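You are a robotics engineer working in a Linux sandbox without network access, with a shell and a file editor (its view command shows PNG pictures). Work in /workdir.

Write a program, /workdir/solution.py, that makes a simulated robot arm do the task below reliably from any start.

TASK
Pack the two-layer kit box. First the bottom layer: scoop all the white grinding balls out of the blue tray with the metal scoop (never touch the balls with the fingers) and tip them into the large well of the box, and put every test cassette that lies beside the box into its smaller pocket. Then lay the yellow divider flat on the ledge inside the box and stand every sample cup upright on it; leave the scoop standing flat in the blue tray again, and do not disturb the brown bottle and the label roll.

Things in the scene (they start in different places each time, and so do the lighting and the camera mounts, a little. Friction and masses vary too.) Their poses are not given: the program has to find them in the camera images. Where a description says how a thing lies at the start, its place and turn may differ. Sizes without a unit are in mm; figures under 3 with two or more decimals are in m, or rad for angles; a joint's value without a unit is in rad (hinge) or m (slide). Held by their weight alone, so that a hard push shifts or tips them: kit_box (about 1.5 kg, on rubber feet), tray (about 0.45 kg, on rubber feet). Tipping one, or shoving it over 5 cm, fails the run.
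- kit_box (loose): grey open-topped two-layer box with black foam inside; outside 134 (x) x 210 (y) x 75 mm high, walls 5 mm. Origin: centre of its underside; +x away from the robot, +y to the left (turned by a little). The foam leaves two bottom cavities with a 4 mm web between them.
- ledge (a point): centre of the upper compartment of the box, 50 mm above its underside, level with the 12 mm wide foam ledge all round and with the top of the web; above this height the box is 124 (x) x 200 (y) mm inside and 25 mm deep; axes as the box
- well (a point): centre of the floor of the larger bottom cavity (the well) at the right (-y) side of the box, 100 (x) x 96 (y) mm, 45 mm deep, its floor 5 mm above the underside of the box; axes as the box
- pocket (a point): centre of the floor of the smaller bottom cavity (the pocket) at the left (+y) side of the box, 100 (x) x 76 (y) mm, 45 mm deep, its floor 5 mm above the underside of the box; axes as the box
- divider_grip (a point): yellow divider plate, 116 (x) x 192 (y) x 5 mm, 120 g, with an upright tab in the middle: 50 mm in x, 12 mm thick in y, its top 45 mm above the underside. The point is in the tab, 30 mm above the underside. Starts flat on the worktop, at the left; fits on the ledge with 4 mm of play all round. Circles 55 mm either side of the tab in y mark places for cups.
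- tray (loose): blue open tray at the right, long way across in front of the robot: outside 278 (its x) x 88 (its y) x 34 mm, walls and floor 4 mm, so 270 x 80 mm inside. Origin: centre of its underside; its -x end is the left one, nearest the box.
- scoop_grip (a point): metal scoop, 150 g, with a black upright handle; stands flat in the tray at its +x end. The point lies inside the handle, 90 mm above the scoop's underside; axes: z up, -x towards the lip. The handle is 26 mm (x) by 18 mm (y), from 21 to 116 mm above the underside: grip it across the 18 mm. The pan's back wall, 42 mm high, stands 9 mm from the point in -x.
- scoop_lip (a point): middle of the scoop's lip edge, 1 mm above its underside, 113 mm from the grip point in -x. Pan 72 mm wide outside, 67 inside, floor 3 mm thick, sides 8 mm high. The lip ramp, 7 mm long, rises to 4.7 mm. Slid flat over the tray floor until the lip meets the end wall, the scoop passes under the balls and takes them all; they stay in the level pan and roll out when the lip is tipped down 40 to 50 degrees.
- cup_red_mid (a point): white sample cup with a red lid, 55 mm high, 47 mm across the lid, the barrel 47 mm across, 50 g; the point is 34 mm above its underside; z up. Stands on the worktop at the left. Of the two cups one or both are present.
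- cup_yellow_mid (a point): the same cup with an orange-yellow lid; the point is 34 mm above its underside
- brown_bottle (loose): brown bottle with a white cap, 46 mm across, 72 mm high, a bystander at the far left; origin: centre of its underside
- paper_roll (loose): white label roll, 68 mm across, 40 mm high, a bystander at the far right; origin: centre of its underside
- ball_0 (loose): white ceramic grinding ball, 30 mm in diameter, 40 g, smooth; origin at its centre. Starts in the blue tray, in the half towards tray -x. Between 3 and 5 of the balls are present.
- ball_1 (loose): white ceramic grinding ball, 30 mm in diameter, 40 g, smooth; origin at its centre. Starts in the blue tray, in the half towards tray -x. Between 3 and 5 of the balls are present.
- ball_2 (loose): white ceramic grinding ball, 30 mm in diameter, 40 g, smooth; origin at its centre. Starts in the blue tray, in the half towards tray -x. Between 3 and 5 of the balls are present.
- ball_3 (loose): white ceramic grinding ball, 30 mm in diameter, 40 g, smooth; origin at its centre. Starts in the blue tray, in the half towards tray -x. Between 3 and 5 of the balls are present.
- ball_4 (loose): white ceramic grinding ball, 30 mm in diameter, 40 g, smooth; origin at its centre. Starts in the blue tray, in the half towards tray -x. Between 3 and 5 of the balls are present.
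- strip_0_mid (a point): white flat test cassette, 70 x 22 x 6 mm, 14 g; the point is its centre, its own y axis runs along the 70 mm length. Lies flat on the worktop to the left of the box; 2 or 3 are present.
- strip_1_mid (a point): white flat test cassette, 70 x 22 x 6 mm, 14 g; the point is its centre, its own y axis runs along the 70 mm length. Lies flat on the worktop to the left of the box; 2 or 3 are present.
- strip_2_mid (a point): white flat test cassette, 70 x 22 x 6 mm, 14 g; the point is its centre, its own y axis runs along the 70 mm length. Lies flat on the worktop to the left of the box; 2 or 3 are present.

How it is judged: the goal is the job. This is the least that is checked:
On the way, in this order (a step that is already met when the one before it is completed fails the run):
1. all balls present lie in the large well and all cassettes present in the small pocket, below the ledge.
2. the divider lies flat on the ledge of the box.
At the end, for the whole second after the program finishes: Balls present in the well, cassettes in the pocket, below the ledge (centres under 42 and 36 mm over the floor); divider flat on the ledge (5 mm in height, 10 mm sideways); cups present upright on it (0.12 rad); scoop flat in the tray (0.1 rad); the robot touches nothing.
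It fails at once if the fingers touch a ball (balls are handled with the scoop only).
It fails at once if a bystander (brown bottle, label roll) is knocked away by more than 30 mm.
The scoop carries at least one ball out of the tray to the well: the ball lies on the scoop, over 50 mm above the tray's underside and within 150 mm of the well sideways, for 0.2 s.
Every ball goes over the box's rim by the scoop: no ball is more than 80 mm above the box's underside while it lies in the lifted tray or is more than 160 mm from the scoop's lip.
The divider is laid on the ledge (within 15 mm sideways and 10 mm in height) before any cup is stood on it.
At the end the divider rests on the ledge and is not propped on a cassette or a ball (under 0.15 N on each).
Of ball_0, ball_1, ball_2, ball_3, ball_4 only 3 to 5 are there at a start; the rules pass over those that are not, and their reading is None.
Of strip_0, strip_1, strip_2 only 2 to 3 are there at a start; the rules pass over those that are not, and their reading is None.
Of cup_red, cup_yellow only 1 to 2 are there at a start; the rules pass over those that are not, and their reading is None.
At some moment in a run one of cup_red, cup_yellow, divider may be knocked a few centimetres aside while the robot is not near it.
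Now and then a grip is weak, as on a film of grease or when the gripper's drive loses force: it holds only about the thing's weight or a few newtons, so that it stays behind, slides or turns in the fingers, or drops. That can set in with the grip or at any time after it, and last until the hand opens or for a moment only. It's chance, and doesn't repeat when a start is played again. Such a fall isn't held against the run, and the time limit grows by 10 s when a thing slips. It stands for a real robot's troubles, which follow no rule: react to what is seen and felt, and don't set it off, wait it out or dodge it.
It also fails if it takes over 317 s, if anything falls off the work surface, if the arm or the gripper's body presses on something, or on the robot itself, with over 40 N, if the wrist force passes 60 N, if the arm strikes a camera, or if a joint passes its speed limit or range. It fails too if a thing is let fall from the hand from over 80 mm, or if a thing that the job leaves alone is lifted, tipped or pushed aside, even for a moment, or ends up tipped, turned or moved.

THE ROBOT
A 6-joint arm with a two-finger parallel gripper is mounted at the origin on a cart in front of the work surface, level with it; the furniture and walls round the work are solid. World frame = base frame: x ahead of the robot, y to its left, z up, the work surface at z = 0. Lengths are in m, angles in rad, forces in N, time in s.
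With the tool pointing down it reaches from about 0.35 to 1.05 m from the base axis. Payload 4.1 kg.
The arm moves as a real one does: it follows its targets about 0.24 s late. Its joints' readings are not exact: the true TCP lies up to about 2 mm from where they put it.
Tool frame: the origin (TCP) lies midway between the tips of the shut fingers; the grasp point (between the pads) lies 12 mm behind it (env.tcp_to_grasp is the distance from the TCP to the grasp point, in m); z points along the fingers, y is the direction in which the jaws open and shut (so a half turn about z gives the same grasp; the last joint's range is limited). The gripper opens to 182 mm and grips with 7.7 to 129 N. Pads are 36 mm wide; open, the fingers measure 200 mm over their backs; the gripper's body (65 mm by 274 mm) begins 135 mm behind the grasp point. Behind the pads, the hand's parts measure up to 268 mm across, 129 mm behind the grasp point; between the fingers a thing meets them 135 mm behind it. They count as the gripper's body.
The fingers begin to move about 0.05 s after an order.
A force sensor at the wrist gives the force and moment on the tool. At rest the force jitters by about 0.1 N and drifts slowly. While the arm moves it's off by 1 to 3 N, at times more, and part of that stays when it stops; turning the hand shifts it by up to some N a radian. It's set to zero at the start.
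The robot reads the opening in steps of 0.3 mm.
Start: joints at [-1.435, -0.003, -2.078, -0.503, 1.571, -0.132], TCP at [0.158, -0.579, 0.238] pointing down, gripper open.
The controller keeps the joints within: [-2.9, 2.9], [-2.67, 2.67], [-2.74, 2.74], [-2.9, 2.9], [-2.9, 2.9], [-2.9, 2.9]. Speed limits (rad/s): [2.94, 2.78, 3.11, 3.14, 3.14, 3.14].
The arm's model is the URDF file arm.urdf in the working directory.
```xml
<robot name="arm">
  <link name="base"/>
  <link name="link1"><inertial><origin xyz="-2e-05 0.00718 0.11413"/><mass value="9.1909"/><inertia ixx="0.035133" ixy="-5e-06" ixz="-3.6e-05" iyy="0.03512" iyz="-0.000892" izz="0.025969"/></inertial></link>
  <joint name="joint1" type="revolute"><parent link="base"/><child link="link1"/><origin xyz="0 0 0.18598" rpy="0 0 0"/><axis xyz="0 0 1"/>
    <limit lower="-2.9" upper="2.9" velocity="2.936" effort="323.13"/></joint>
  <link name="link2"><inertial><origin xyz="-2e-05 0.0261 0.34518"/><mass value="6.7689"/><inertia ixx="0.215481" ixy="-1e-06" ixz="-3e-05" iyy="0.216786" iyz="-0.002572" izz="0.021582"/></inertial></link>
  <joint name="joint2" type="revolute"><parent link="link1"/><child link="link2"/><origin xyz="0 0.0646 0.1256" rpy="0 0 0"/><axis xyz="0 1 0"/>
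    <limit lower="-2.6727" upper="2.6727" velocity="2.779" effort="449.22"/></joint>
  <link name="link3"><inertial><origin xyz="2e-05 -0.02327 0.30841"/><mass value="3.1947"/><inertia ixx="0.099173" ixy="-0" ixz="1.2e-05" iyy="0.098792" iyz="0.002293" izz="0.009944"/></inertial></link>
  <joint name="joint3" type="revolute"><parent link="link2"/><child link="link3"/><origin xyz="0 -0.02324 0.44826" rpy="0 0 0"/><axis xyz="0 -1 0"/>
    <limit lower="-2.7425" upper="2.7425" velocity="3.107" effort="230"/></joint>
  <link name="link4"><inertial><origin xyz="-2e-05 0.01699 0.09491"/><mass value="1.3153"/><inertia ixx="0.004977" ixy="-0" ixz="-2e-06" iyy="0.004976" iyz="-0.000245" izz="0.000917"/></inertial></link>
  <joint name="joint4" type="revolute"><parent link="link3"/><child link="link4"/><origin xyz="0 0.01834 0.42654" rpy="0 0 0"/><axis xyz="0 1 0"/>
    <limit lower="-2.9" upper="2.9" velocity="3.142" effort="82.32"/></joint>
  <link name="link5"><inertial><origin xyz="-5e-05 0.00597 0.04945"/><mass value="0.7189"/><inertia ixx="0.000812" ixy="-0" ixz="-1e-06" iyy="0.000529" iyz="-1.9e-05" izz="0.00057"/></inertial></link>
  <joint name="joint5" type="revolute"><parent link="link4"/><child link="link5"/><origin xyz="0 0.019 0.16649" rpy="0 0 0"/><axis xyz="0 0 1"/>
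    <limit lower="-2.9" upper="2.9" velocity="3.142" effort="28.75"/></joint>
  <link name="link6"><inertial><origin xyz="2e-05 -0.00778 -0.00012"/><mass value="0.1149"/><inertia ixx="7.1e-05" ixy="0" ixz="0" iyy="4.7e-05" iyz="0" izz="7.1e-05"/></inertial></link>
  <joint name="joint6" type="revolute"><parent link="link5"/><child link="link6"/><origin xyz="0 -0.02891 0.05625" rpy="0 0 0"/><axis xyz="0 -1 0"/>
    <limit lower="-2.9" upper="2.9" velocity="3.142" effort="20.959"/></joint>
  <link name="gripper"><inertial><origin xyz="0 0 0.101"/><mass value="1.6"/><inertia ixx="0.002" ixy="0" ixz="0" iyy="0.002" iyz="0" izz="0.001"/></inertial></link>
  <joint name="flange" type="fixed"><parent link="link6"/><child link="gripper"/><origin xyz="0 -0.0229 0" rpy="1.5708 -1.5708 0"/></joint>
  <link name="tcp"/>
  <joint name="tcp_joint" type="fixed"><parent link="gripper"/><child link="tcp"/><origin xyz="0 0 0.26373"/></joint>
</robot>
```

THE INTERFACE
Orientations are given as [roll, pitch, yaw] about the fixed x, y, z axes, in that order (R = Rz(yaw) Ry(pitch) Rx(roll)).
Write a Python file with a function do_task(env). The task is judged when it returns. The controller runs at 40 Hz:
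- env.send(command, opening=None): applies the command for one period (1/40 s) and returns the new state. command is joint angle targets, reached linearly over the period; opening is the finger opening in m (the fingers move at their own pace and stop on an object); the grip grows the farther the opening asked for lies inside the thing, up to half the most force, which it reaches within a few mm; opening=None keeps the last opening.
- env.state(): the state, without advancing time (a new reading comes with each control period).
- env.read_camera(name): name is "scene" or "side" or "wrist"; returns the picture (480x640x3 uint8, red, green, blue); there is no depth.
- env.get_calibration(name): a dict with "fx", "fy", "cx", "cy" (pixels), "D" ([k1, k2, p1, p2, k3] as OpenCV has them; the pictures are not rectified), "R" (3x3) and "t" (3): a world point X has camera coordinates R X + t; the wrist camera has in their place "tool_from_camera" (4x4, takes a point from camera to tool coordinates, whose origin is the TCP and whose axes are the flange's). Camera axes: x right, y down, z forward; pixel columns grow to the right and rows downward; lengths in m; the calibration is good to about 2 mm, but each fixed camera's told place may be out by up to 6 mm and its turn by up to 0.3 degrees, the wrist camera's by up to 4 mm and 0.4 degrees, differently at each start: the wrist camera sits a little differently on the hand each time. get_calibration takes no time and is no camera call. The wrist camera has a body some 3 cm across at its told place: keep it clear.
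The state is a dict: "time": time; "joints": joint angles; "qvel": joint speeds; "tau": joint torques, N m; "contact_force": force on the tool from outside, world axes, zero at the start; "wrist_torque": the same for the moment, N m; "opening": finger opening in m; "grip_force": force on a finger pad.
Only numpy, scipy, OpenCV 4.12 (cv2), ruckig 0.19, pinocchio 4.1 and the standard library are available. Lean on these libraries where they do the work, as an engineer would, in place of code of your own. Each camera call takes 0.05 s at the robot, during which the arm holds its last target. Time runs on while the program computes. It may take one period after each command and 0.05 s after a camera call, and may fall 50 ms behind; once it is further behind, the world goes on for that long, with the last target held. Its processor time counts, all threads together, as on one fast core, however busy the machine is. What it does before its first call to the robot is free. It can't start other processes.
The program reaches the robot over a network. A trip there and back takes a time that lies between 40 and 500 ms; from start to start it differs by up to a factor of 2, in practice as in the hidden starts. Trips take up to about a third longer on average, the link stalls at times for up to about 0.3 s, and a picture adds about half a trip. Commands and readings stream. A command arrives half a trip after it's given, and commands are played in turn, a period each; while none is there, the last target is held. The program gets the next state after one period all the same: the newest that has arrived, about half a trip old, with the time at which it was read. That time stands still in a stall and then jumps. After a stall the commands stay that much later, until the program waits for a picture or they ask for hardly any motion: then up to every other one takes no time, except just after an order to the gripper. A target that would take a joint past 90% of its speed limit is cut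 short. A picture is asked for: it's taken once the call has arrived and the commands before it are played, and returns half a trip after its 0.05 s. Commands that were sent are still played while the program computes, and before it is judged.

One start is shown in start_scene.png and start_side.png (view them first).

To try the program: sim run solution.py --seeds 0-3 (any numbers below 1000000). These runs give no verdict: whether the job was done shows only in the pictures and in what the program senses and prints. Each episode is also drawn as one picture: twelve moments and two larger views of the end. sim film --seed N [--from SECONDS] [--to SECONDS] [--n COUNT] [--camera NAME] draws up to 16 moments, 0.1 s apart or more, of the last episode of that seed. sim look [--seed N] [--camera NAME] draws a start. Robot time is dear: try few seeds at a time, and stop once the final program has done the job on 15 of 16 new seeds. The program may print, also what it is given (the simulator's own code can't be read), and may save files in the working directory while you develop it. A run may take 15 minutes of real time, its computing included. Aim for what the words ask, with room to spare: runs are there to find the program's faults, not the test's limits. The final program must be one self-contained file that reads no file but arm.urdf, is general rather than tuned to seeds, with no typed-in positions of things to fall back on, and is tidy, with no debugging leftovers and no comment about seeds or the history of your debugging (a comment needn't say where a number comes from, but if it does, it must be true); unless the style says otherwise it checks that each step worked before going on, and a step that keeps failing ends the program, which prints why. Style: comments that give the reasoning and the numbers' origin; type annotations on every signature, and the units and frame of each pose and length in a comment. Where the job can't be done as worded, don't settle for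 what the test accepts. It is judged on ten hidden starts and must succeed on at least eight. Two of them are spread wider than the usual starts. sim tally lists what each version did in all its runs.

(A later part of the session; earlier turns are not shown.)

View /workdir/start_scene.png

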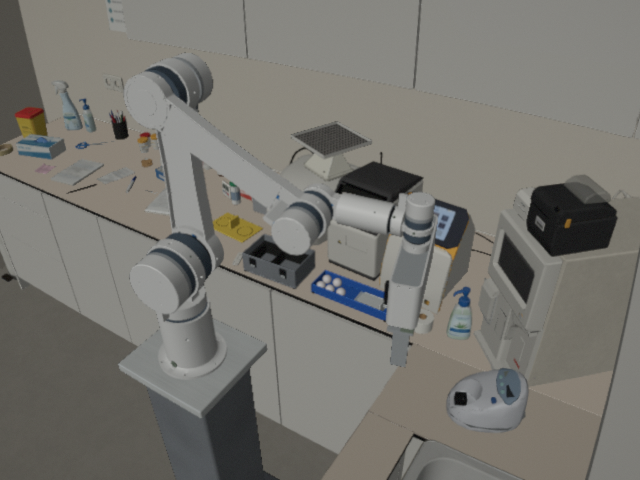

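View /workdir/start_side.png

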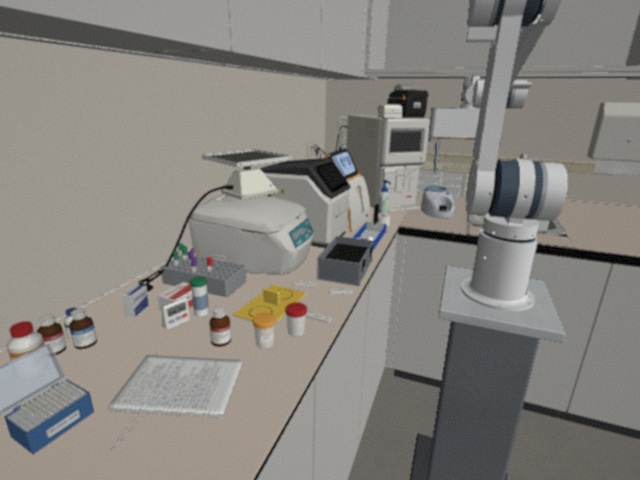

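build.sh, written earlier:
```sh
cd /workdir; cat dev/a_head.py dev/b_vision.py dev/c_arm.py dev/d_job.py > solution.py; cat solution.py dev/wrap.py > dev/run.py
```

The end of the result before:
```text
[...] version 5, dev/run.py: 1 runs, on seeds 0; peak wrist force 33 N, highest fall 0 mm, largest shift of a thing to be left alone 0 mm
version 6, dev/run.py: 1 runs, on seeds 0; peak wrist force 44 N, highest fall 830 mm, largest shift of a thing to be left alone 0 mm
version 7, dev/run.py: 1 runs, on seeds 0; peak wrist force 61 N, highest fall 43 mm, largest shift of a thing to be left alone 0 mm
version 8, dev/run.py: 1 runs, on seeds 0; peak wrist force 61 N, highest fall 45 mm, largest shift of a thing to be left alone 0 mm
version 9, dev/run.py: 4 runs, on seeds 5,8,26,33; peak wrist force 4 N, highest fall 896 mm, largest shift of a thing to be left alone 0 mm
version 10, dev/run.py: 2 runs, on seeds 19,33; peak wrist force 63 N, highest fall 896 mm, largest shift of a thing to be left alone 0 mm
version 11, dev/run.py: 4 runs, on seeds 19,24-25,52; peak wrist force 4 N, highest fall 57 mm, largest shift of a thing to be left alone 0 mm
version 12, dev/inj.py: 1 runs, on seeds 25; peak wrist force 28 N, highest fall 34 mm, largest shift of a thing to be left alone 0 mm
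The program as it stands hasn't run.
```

```bash
cd /workdir; python - <<'E'
import sys
sys.path.insert(0,'/workdir/dev'); from ed import Ed
Ed('a_head.py').r("from dataclasses import dataclass, replace","from dataclasses import dataclass").r("""274 mm long body would then run into the instruments behind them
(see `grip_scoop` and `divider_grips`).""","""274 mm long body would then run into the instruments behind them (see `grip_scoop` and
`divider_grips`).""").w()
Ed('b_vision.py').r("""    covered = np.convolve((plan.seen & ~is_blue(plan.rgb)).mean(0), np.ones(round(HEEL_X * 1000 - LIP_X * 1000)), "valid")
""","""    stretch = np.ones(round((HEEL_X - LIP_X) / plan.scale))
    covered = np.convolve((plan.seen & ~is_blue(plan.rgb)).mean(0), stretch, "valid")
""").w()
Ed('d_job.py').r("""    def next_grip(self, kind: Callable[[Worktop], list[Array]], grips: Callable[[Array], Iterable[Grip]]) -> Grip | None:
""","""    def next_grip(self, kind: Callable[[Worktop], list[Array]],
                  grips: Callable[[Array], Iterable[Grip]]) -> Grip | None:
""").w()
E
sh dev/build.sh; python -m pyflakes solution.py; awk 'length>120' solution.py; cat dev/wrap.py | head -70; time sim run solution.py --seeds 100-103
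```

```text

# ---- dev recorder
import pickle as _pk, os as _os
class _Rec:
    def __init__(s,env):
        s.env=env;s.log=[];s.q=None;s.o=None
        s.tag='%06d'%(abs(env.get_calibration('side')['t'][0]*1e7)%1e6);print('tag',s.tag)
        s.f=open('dev/rec/%s.pkl'%s.tag,'wb');_pk.dump(('cal',{n:env.get_calibration(n) for n in('scene','side','wrist')}),s.f)
    def __getattr__(s,n): return getattr(s.env,n)
    def send(s,q,opening=None):
        st=s.env.send(q,opening);s.q=q;_pk.dump(('log',(np.array(q),st,opening)),s.f);s.f.flush();return st
    def read_camera(s,n):
        im=s.env.read_camera(n);_pk.dump(('shots',(n,im,s.env.state(),s.job.arm.lens.seat)),s.f);return im
def _trace(cls,name,fmt):
    f=getattr(cls,name)
    def g(self,*a,**k):
        h=getattr(self,'hold',None);r=f(self,*a,**k);print('   ',name,'%.1f'%getattr(self,'arm',self).state['time'],fmt(self,a,r,h));return r
    setattr(cls,name,g)
_P=lambda T:np.r_[T[:3,3]*1e3,np.degrees(pin.rpy.matrixToRpy(T[:3,:3]))].round(1).tolist()
_trace(Job,'seen_hold',lambda s,a,r,h:'unseen' if r is h else _P(relative(h,r)))
_trace(Job,'take',lambda s,a,r,h:(_P(a[0].tool),round(a[0].opening*1e3),round(float(a[0].cost),2),round(s.arm.held_width*1e3,1)))
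_trace(Job,'is_on_ledge',lambda s,a,r,h:_P(relative(s.box,a[0])))
_trace(Job,'cups_on_divider',lambda s,a,r,h:[_P(relative(s.box,c))[:2] for c in r])
_trace(Job,'look_at_scoop',lambda s,a,r,h:(_P(relative(s.tray,r[0])),r[1]))
_trace(Job,'survey',lambda s,a,r,h:(_P(s.box),_P(s.tray),_P(relative(s.arm.env.get_calibration('wrist')['tool_from_camera'],s.arm.lens.seat))))
def do_task(env):
    cv2.setNumThreads(1);r=_Rec(env);r.job=Job(r)
    try: r.job.run()
    except StepFailed as e: print('Stopped:',e)
    r.f.flush()
_trace(Arm,'touch_down',lambda s,a,r,h:r and round(float(r-a[0])*1e3,1))
seed 100: ran (170.32 s, 2.48 s of it while the program computed)
  peaks (forces smoothed over 0.04 s; joint_speed as a share of its limit): {'wrist_N': 5.98, 'joint_speed': 0.63}
  printed:
     15.2 s  finding the box and the tray: done
     65.2 s  scooping the balls: done
    112.3 s  packing the cassettes: done
    141.7 s  laying the divider: done
    168.9 s  standing the cups: done
seed 101: ran (164.87 s, 2.15 s of it while the program computed)
  peaks (forces smoothed over 0.04 s; joint_speed as a share of its limit): {'wrist_N': 4.35, 'joint_speed': 0.56}
  printed:
     15.2 s  finding the box and the tray: done
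     65.3 s  scooping the balls: done
    110.8 s  packing the cassettes: done
    138.4 s  laying the divider: done
    163.5 s  standing the cups: done
seed 102: ran (177.68 s, 2.35 s of it while the program computed)
  peaks (forces smoothed over 0.04 s; joint_speed as a share of its limit): {'wrist_N': 4.35, 'joint_speed': 0.51}
  printed:
     16.1 s  finding the box and the tray: done
     67.7 s  scooping the balls: done
    The grip has only 0 N; gripping again
    118.1 s  packing the cassettes: done
    148.4 s  laying the divider: done
    176.3 s  standing the cups: done
seed 103: ran (247.21 s, 3.55 s of it while the program computed)
  peaks (forces smoothed over 0.04 s; joint_speed as a share of its limit): {'wrist_N': 4.09, 'joint_speed': 0.51}
  printed:
     16.6 s  finding the box and the tray: done
     69.6 s  scooping the balls: done
    The grip has only 0 N; gripping again
    The grip has only 15 N; gripping again
    139.3 s  packing the cassettes: done
    170.4 s  laying the divider: done
    184.2 s  standing the cups: the grip is too weak to carry it
    245.8 s  standing the cups: done
seed 100 drawn, picture: /workdir/pics/film_27_100.png
seed 101 drawn, picture: /workdir/pics/film_27_101.png
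seed 102 drawn, picture: /workdir/pics/film_27_102.png
seed 103 drawn, picture: /workdir/pics/film_27_103.png
4 run

real	6m33.103s
user	0m0.057s
sys	0m0.009s
```

View /workdir/pics/film_27_100.png

View /workdir/pics/film_27_101.png

View /workdir/pics/film_27_102.png

View /workdir/pics/film_27_103.png

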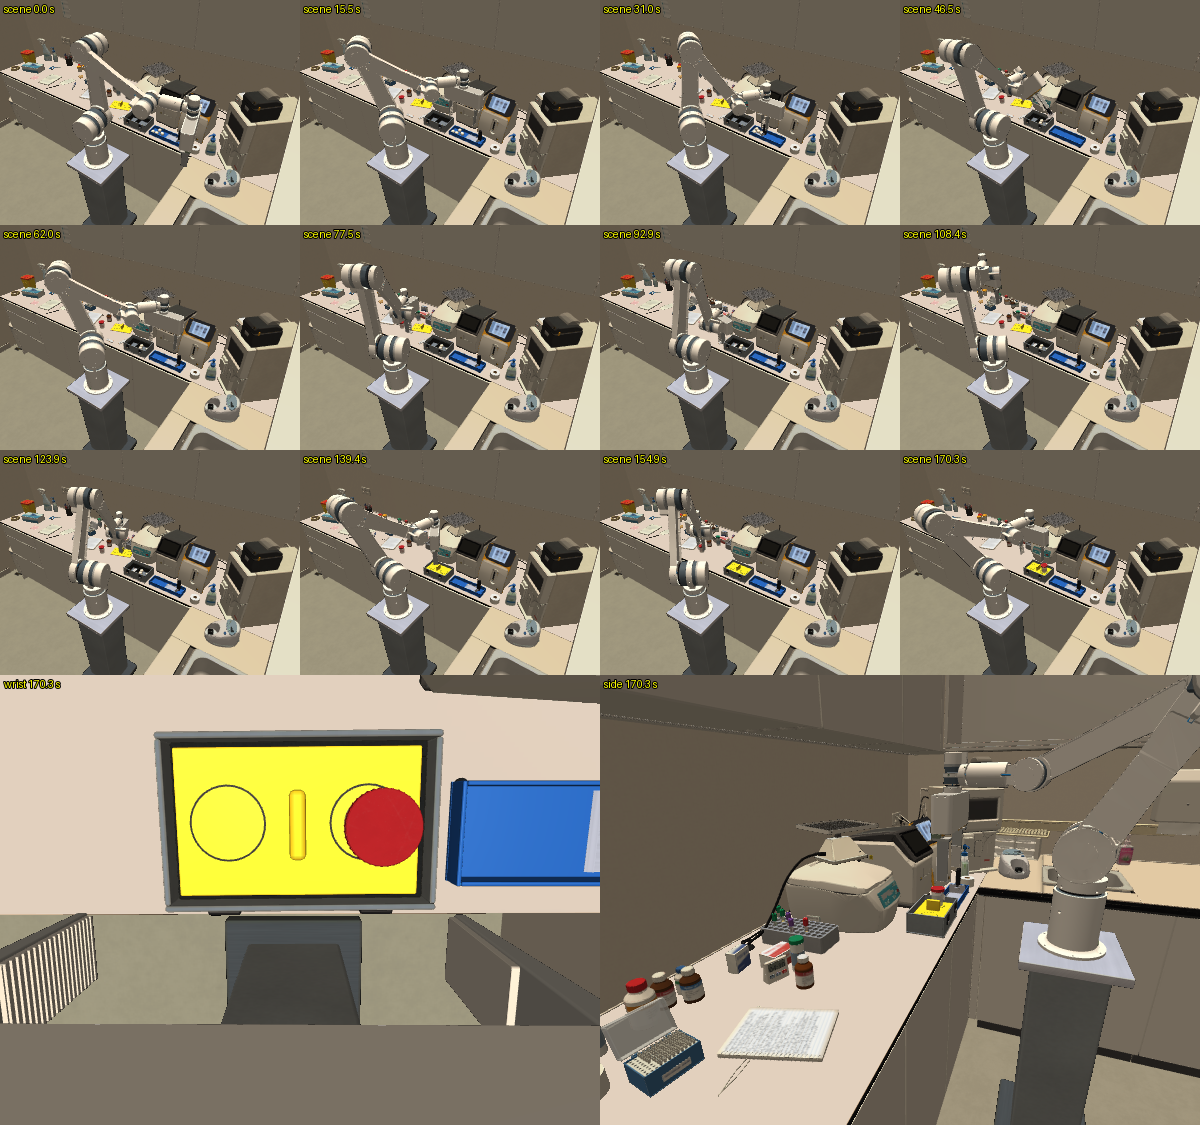

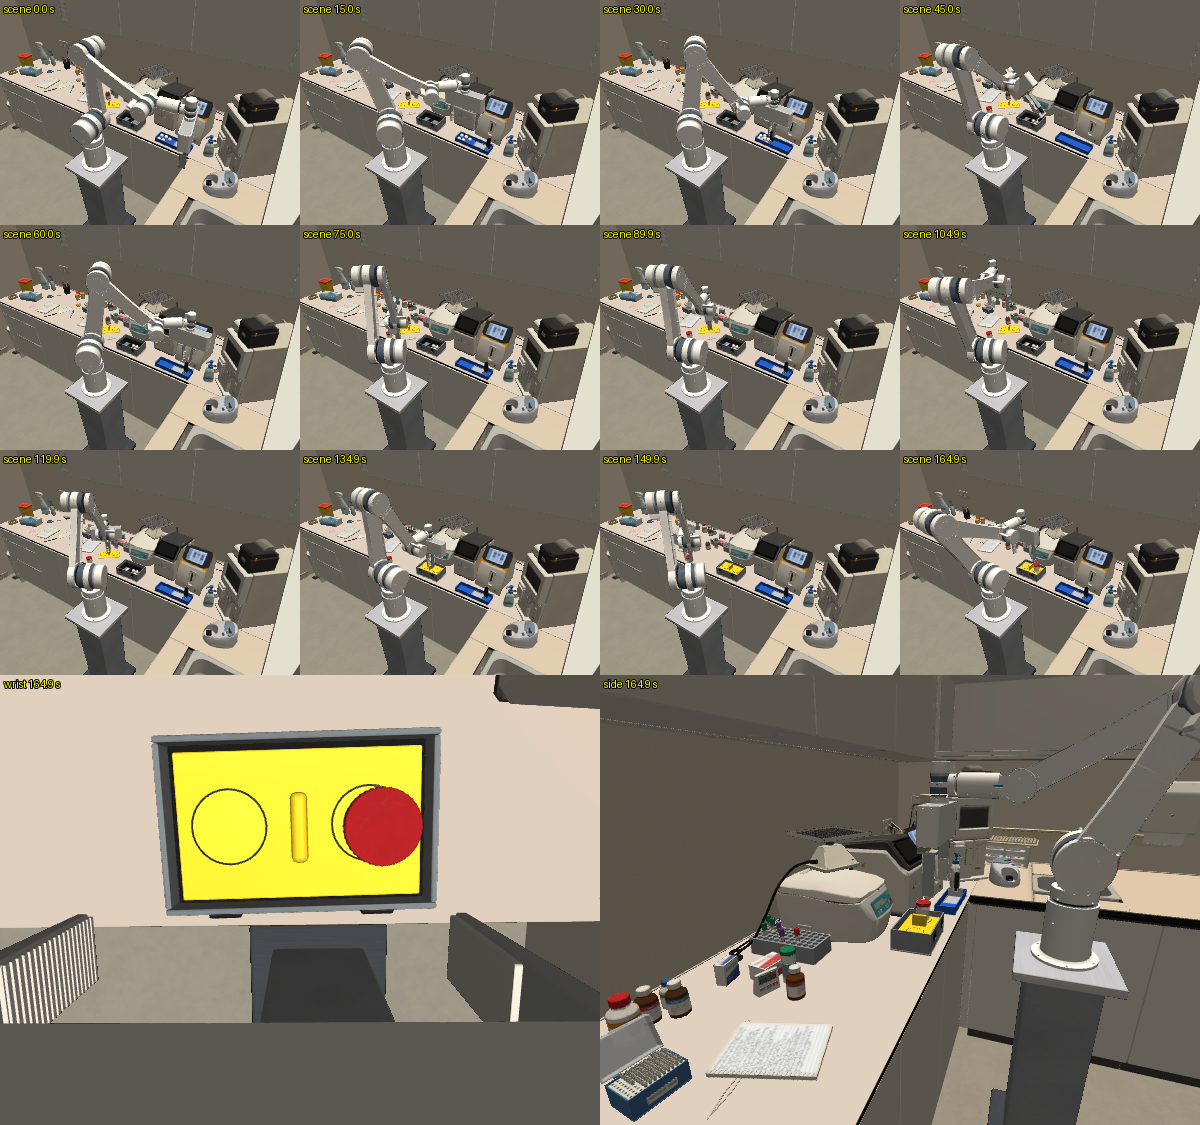

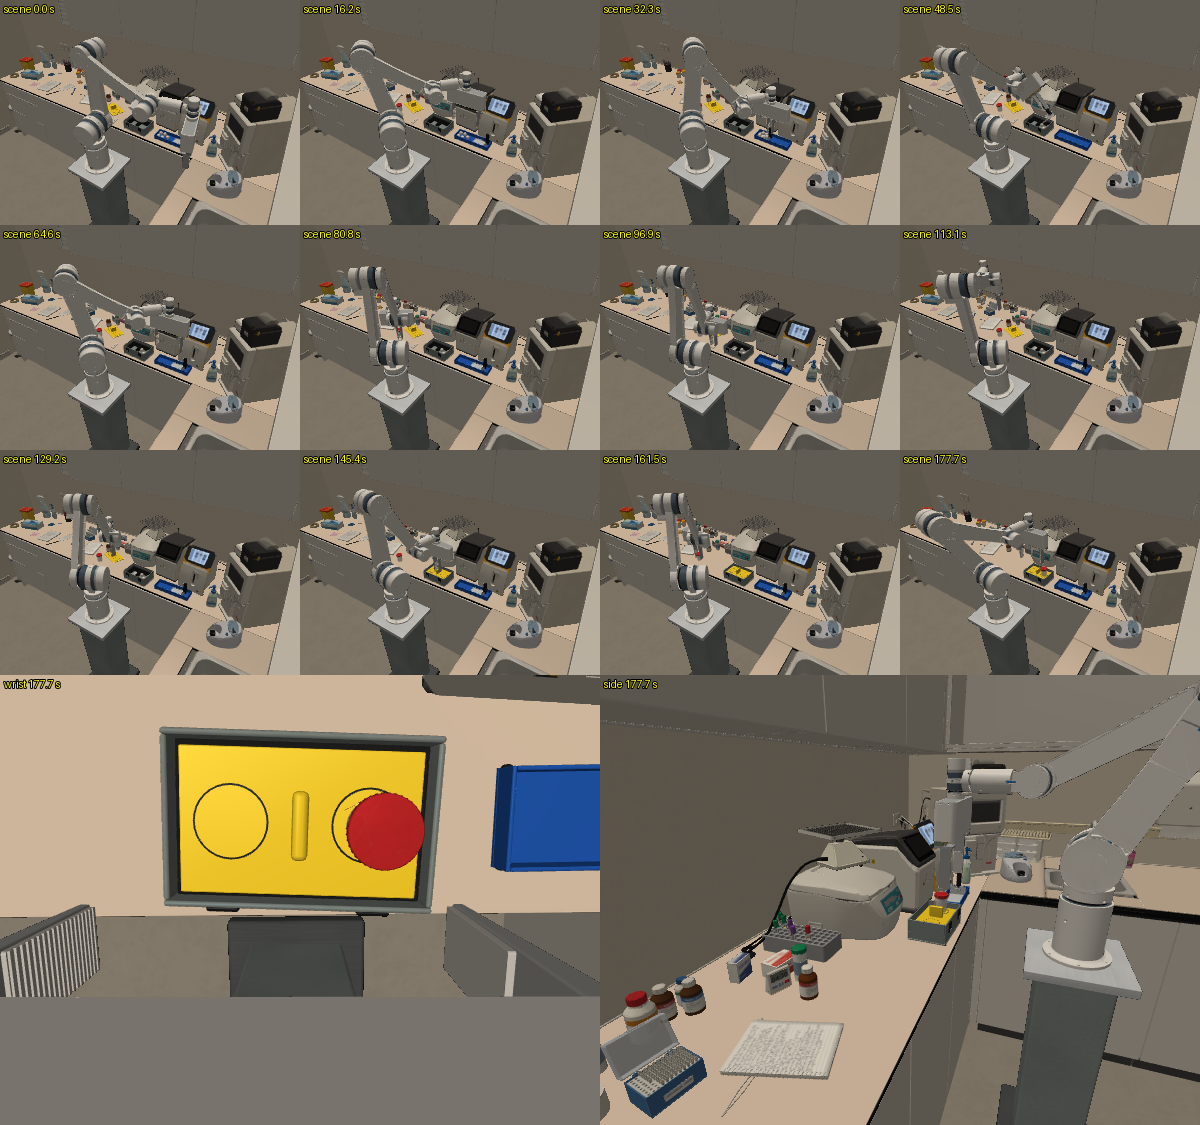

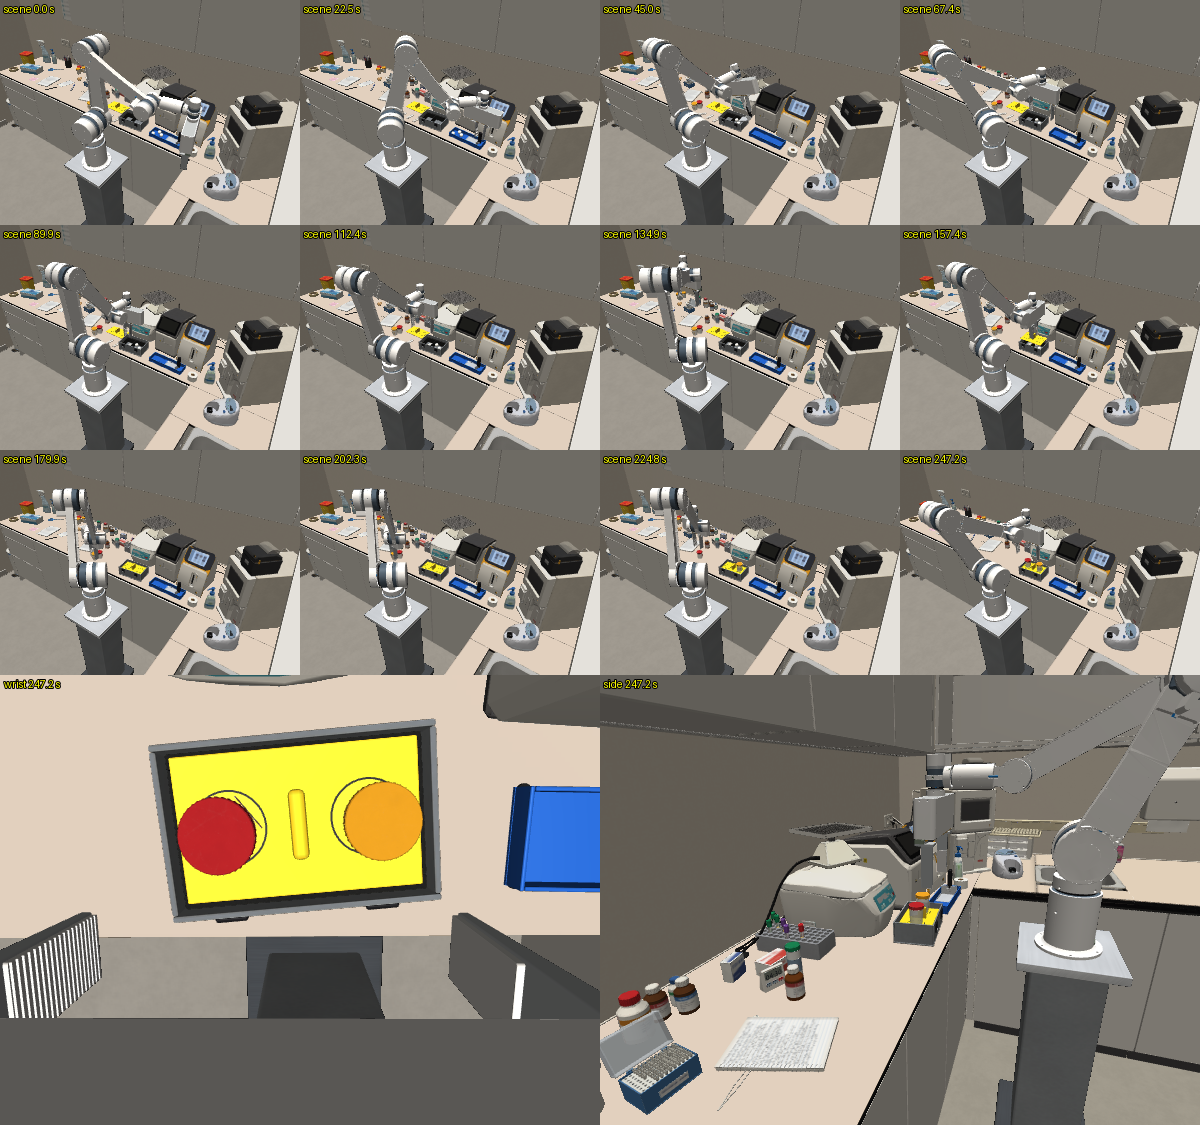

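```bash
cd /workdir; sim run solution.py --seeds 104-109
```

```text
seed 104: ran (177.28 s, 2.38 s of it while the program computed)
  peaks (forces smoothed over 0.04 s; joint_speed as a share of its limit): {'wrist_N': 4.13, 'joint_speed': 0.51}
  printed:
     16.7 s  finding the box and the tray: done
     69.2 s  scooping the balls: done
    117.4 s  packing the cassettes: done
    147.1 s  laying the divider: done
    175.9 s  standing the cups: done
seed 105: ran (216.12 s, 2.96 s of it while the program computed)
  peaks (forces smoothed over 0.04 s; joint_speed as a share of its limit): {'wrist_N': 17.03, 'joint_speed': 0.59}
  printed:
     15.5 s  finding the box and the tray: done
     65.0 s  scooping the balls: done
    119.1 s  packing the cassettes: the hand bumped into something
    132.7 s  packing the cassettes: done
    160.1 s  laying the divider: the divider is not flat on the ledge
    187.9 s  laying the divider: done
    214.8 s  standing the cups: done
seed 106: ran (194.93 s, 2.82 s of it while the program computed)
  peaks (forces smoothed over 0.04 s; joint_speed as a share of its limit): {'wrist_N': 3.91, 'joint_speed': 0.51}
  printed:
     15.4 s  finding the box and the tray: done
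     65.2 s  scooping the balls: done
    The grip has only 0 N; gripping again
    112.4 s  packing the cassettes: done
    140.9 s  laying the divider: done
    193.6 s  standing the cups: done
seed 107: ran (162.0 s, 3.92 s of it while the program computed)
  peaks (forces smoothed over 0.04 s; joint_speed as a share of its limit): {'wrist_N': 18.39, 'joint_speed': 0.51}
  printed:
     16.2 s  finding the box and the tray: done
     68.4 s  scooping the balls: done
    The grip has only 5 N; gripping again
    The grip has only 3 N; gripping again
    126.2 s  packing the cassettes: the hand bumped into something
    142.2 s  packing the cassettes: something lies on the ledge
    151.3 s  packing the cassettes: something lies on the ledge
    160.4 s  packing the cassettes: something lies on the ledge
    Stopped: packing the cassettes failed 4 times
seed 108: ran (206.27 s, 2.95 s of it while the program computed)
  peaks (forces smoothed over 0.04 s; joint_speed as a share of its limit): {'wrist_N': 18.5, 'joint_speed': 0.51}
  printed:
     15.8 s  finding the box and the tray: done
     67.5 s  scooping the balls: done
    102.8 s  packing the cassettes: the hand bumped into something
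    118.8 s  packing the cassettes: done
    146.5 s  laying the divider: the divider is not flat on the ledge
    174.6 s  laying the divider: done
    204.9 s  standing the cups: done
seed 109: ran (157.21 s, 4.27 s of it while the program computed)
  peaks (forces smoothed over 0.04 s; joint_speed as a share of its limit): {'wrist_N': 3.59, 'joint_speed': 0.51}
  printed:
     15.4 s  finding the box and the tray: done
     64.9 s  scooping the balls: done
    129.9 s  packing the cassettes: a dropped cassette is neither in the pocket nor flat on the worktop
    138.5 s  packing the cassettes: a dropped cassette is neither in the pocket nor flat on the worktop
    147.1 s  packing the cassettes: a dropped cassette is neither in the pocket nor flat on the worktop
    155.7 s  packing the cassettes: a dropped cassette is neither in the pocket nor flat on the worktop
    Stopped: packing the cassettes failed 4 times
seed 104 drawn, picture: /workdir/pics/film_33_104.png
seed 105 drawn, picture: /workdir/pics/film_33_105.png
seed 106 drawn, picture: /workdir/pics/film_33_106.png
seed 107 drawn, picture: /workdir/pics/film_33_107.png
seed 108 drawn, picture: /workdir/pics/film_33_108.png
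seed 109 drawn, picture: /workdir/pics/film_33_109.png
6 run
```

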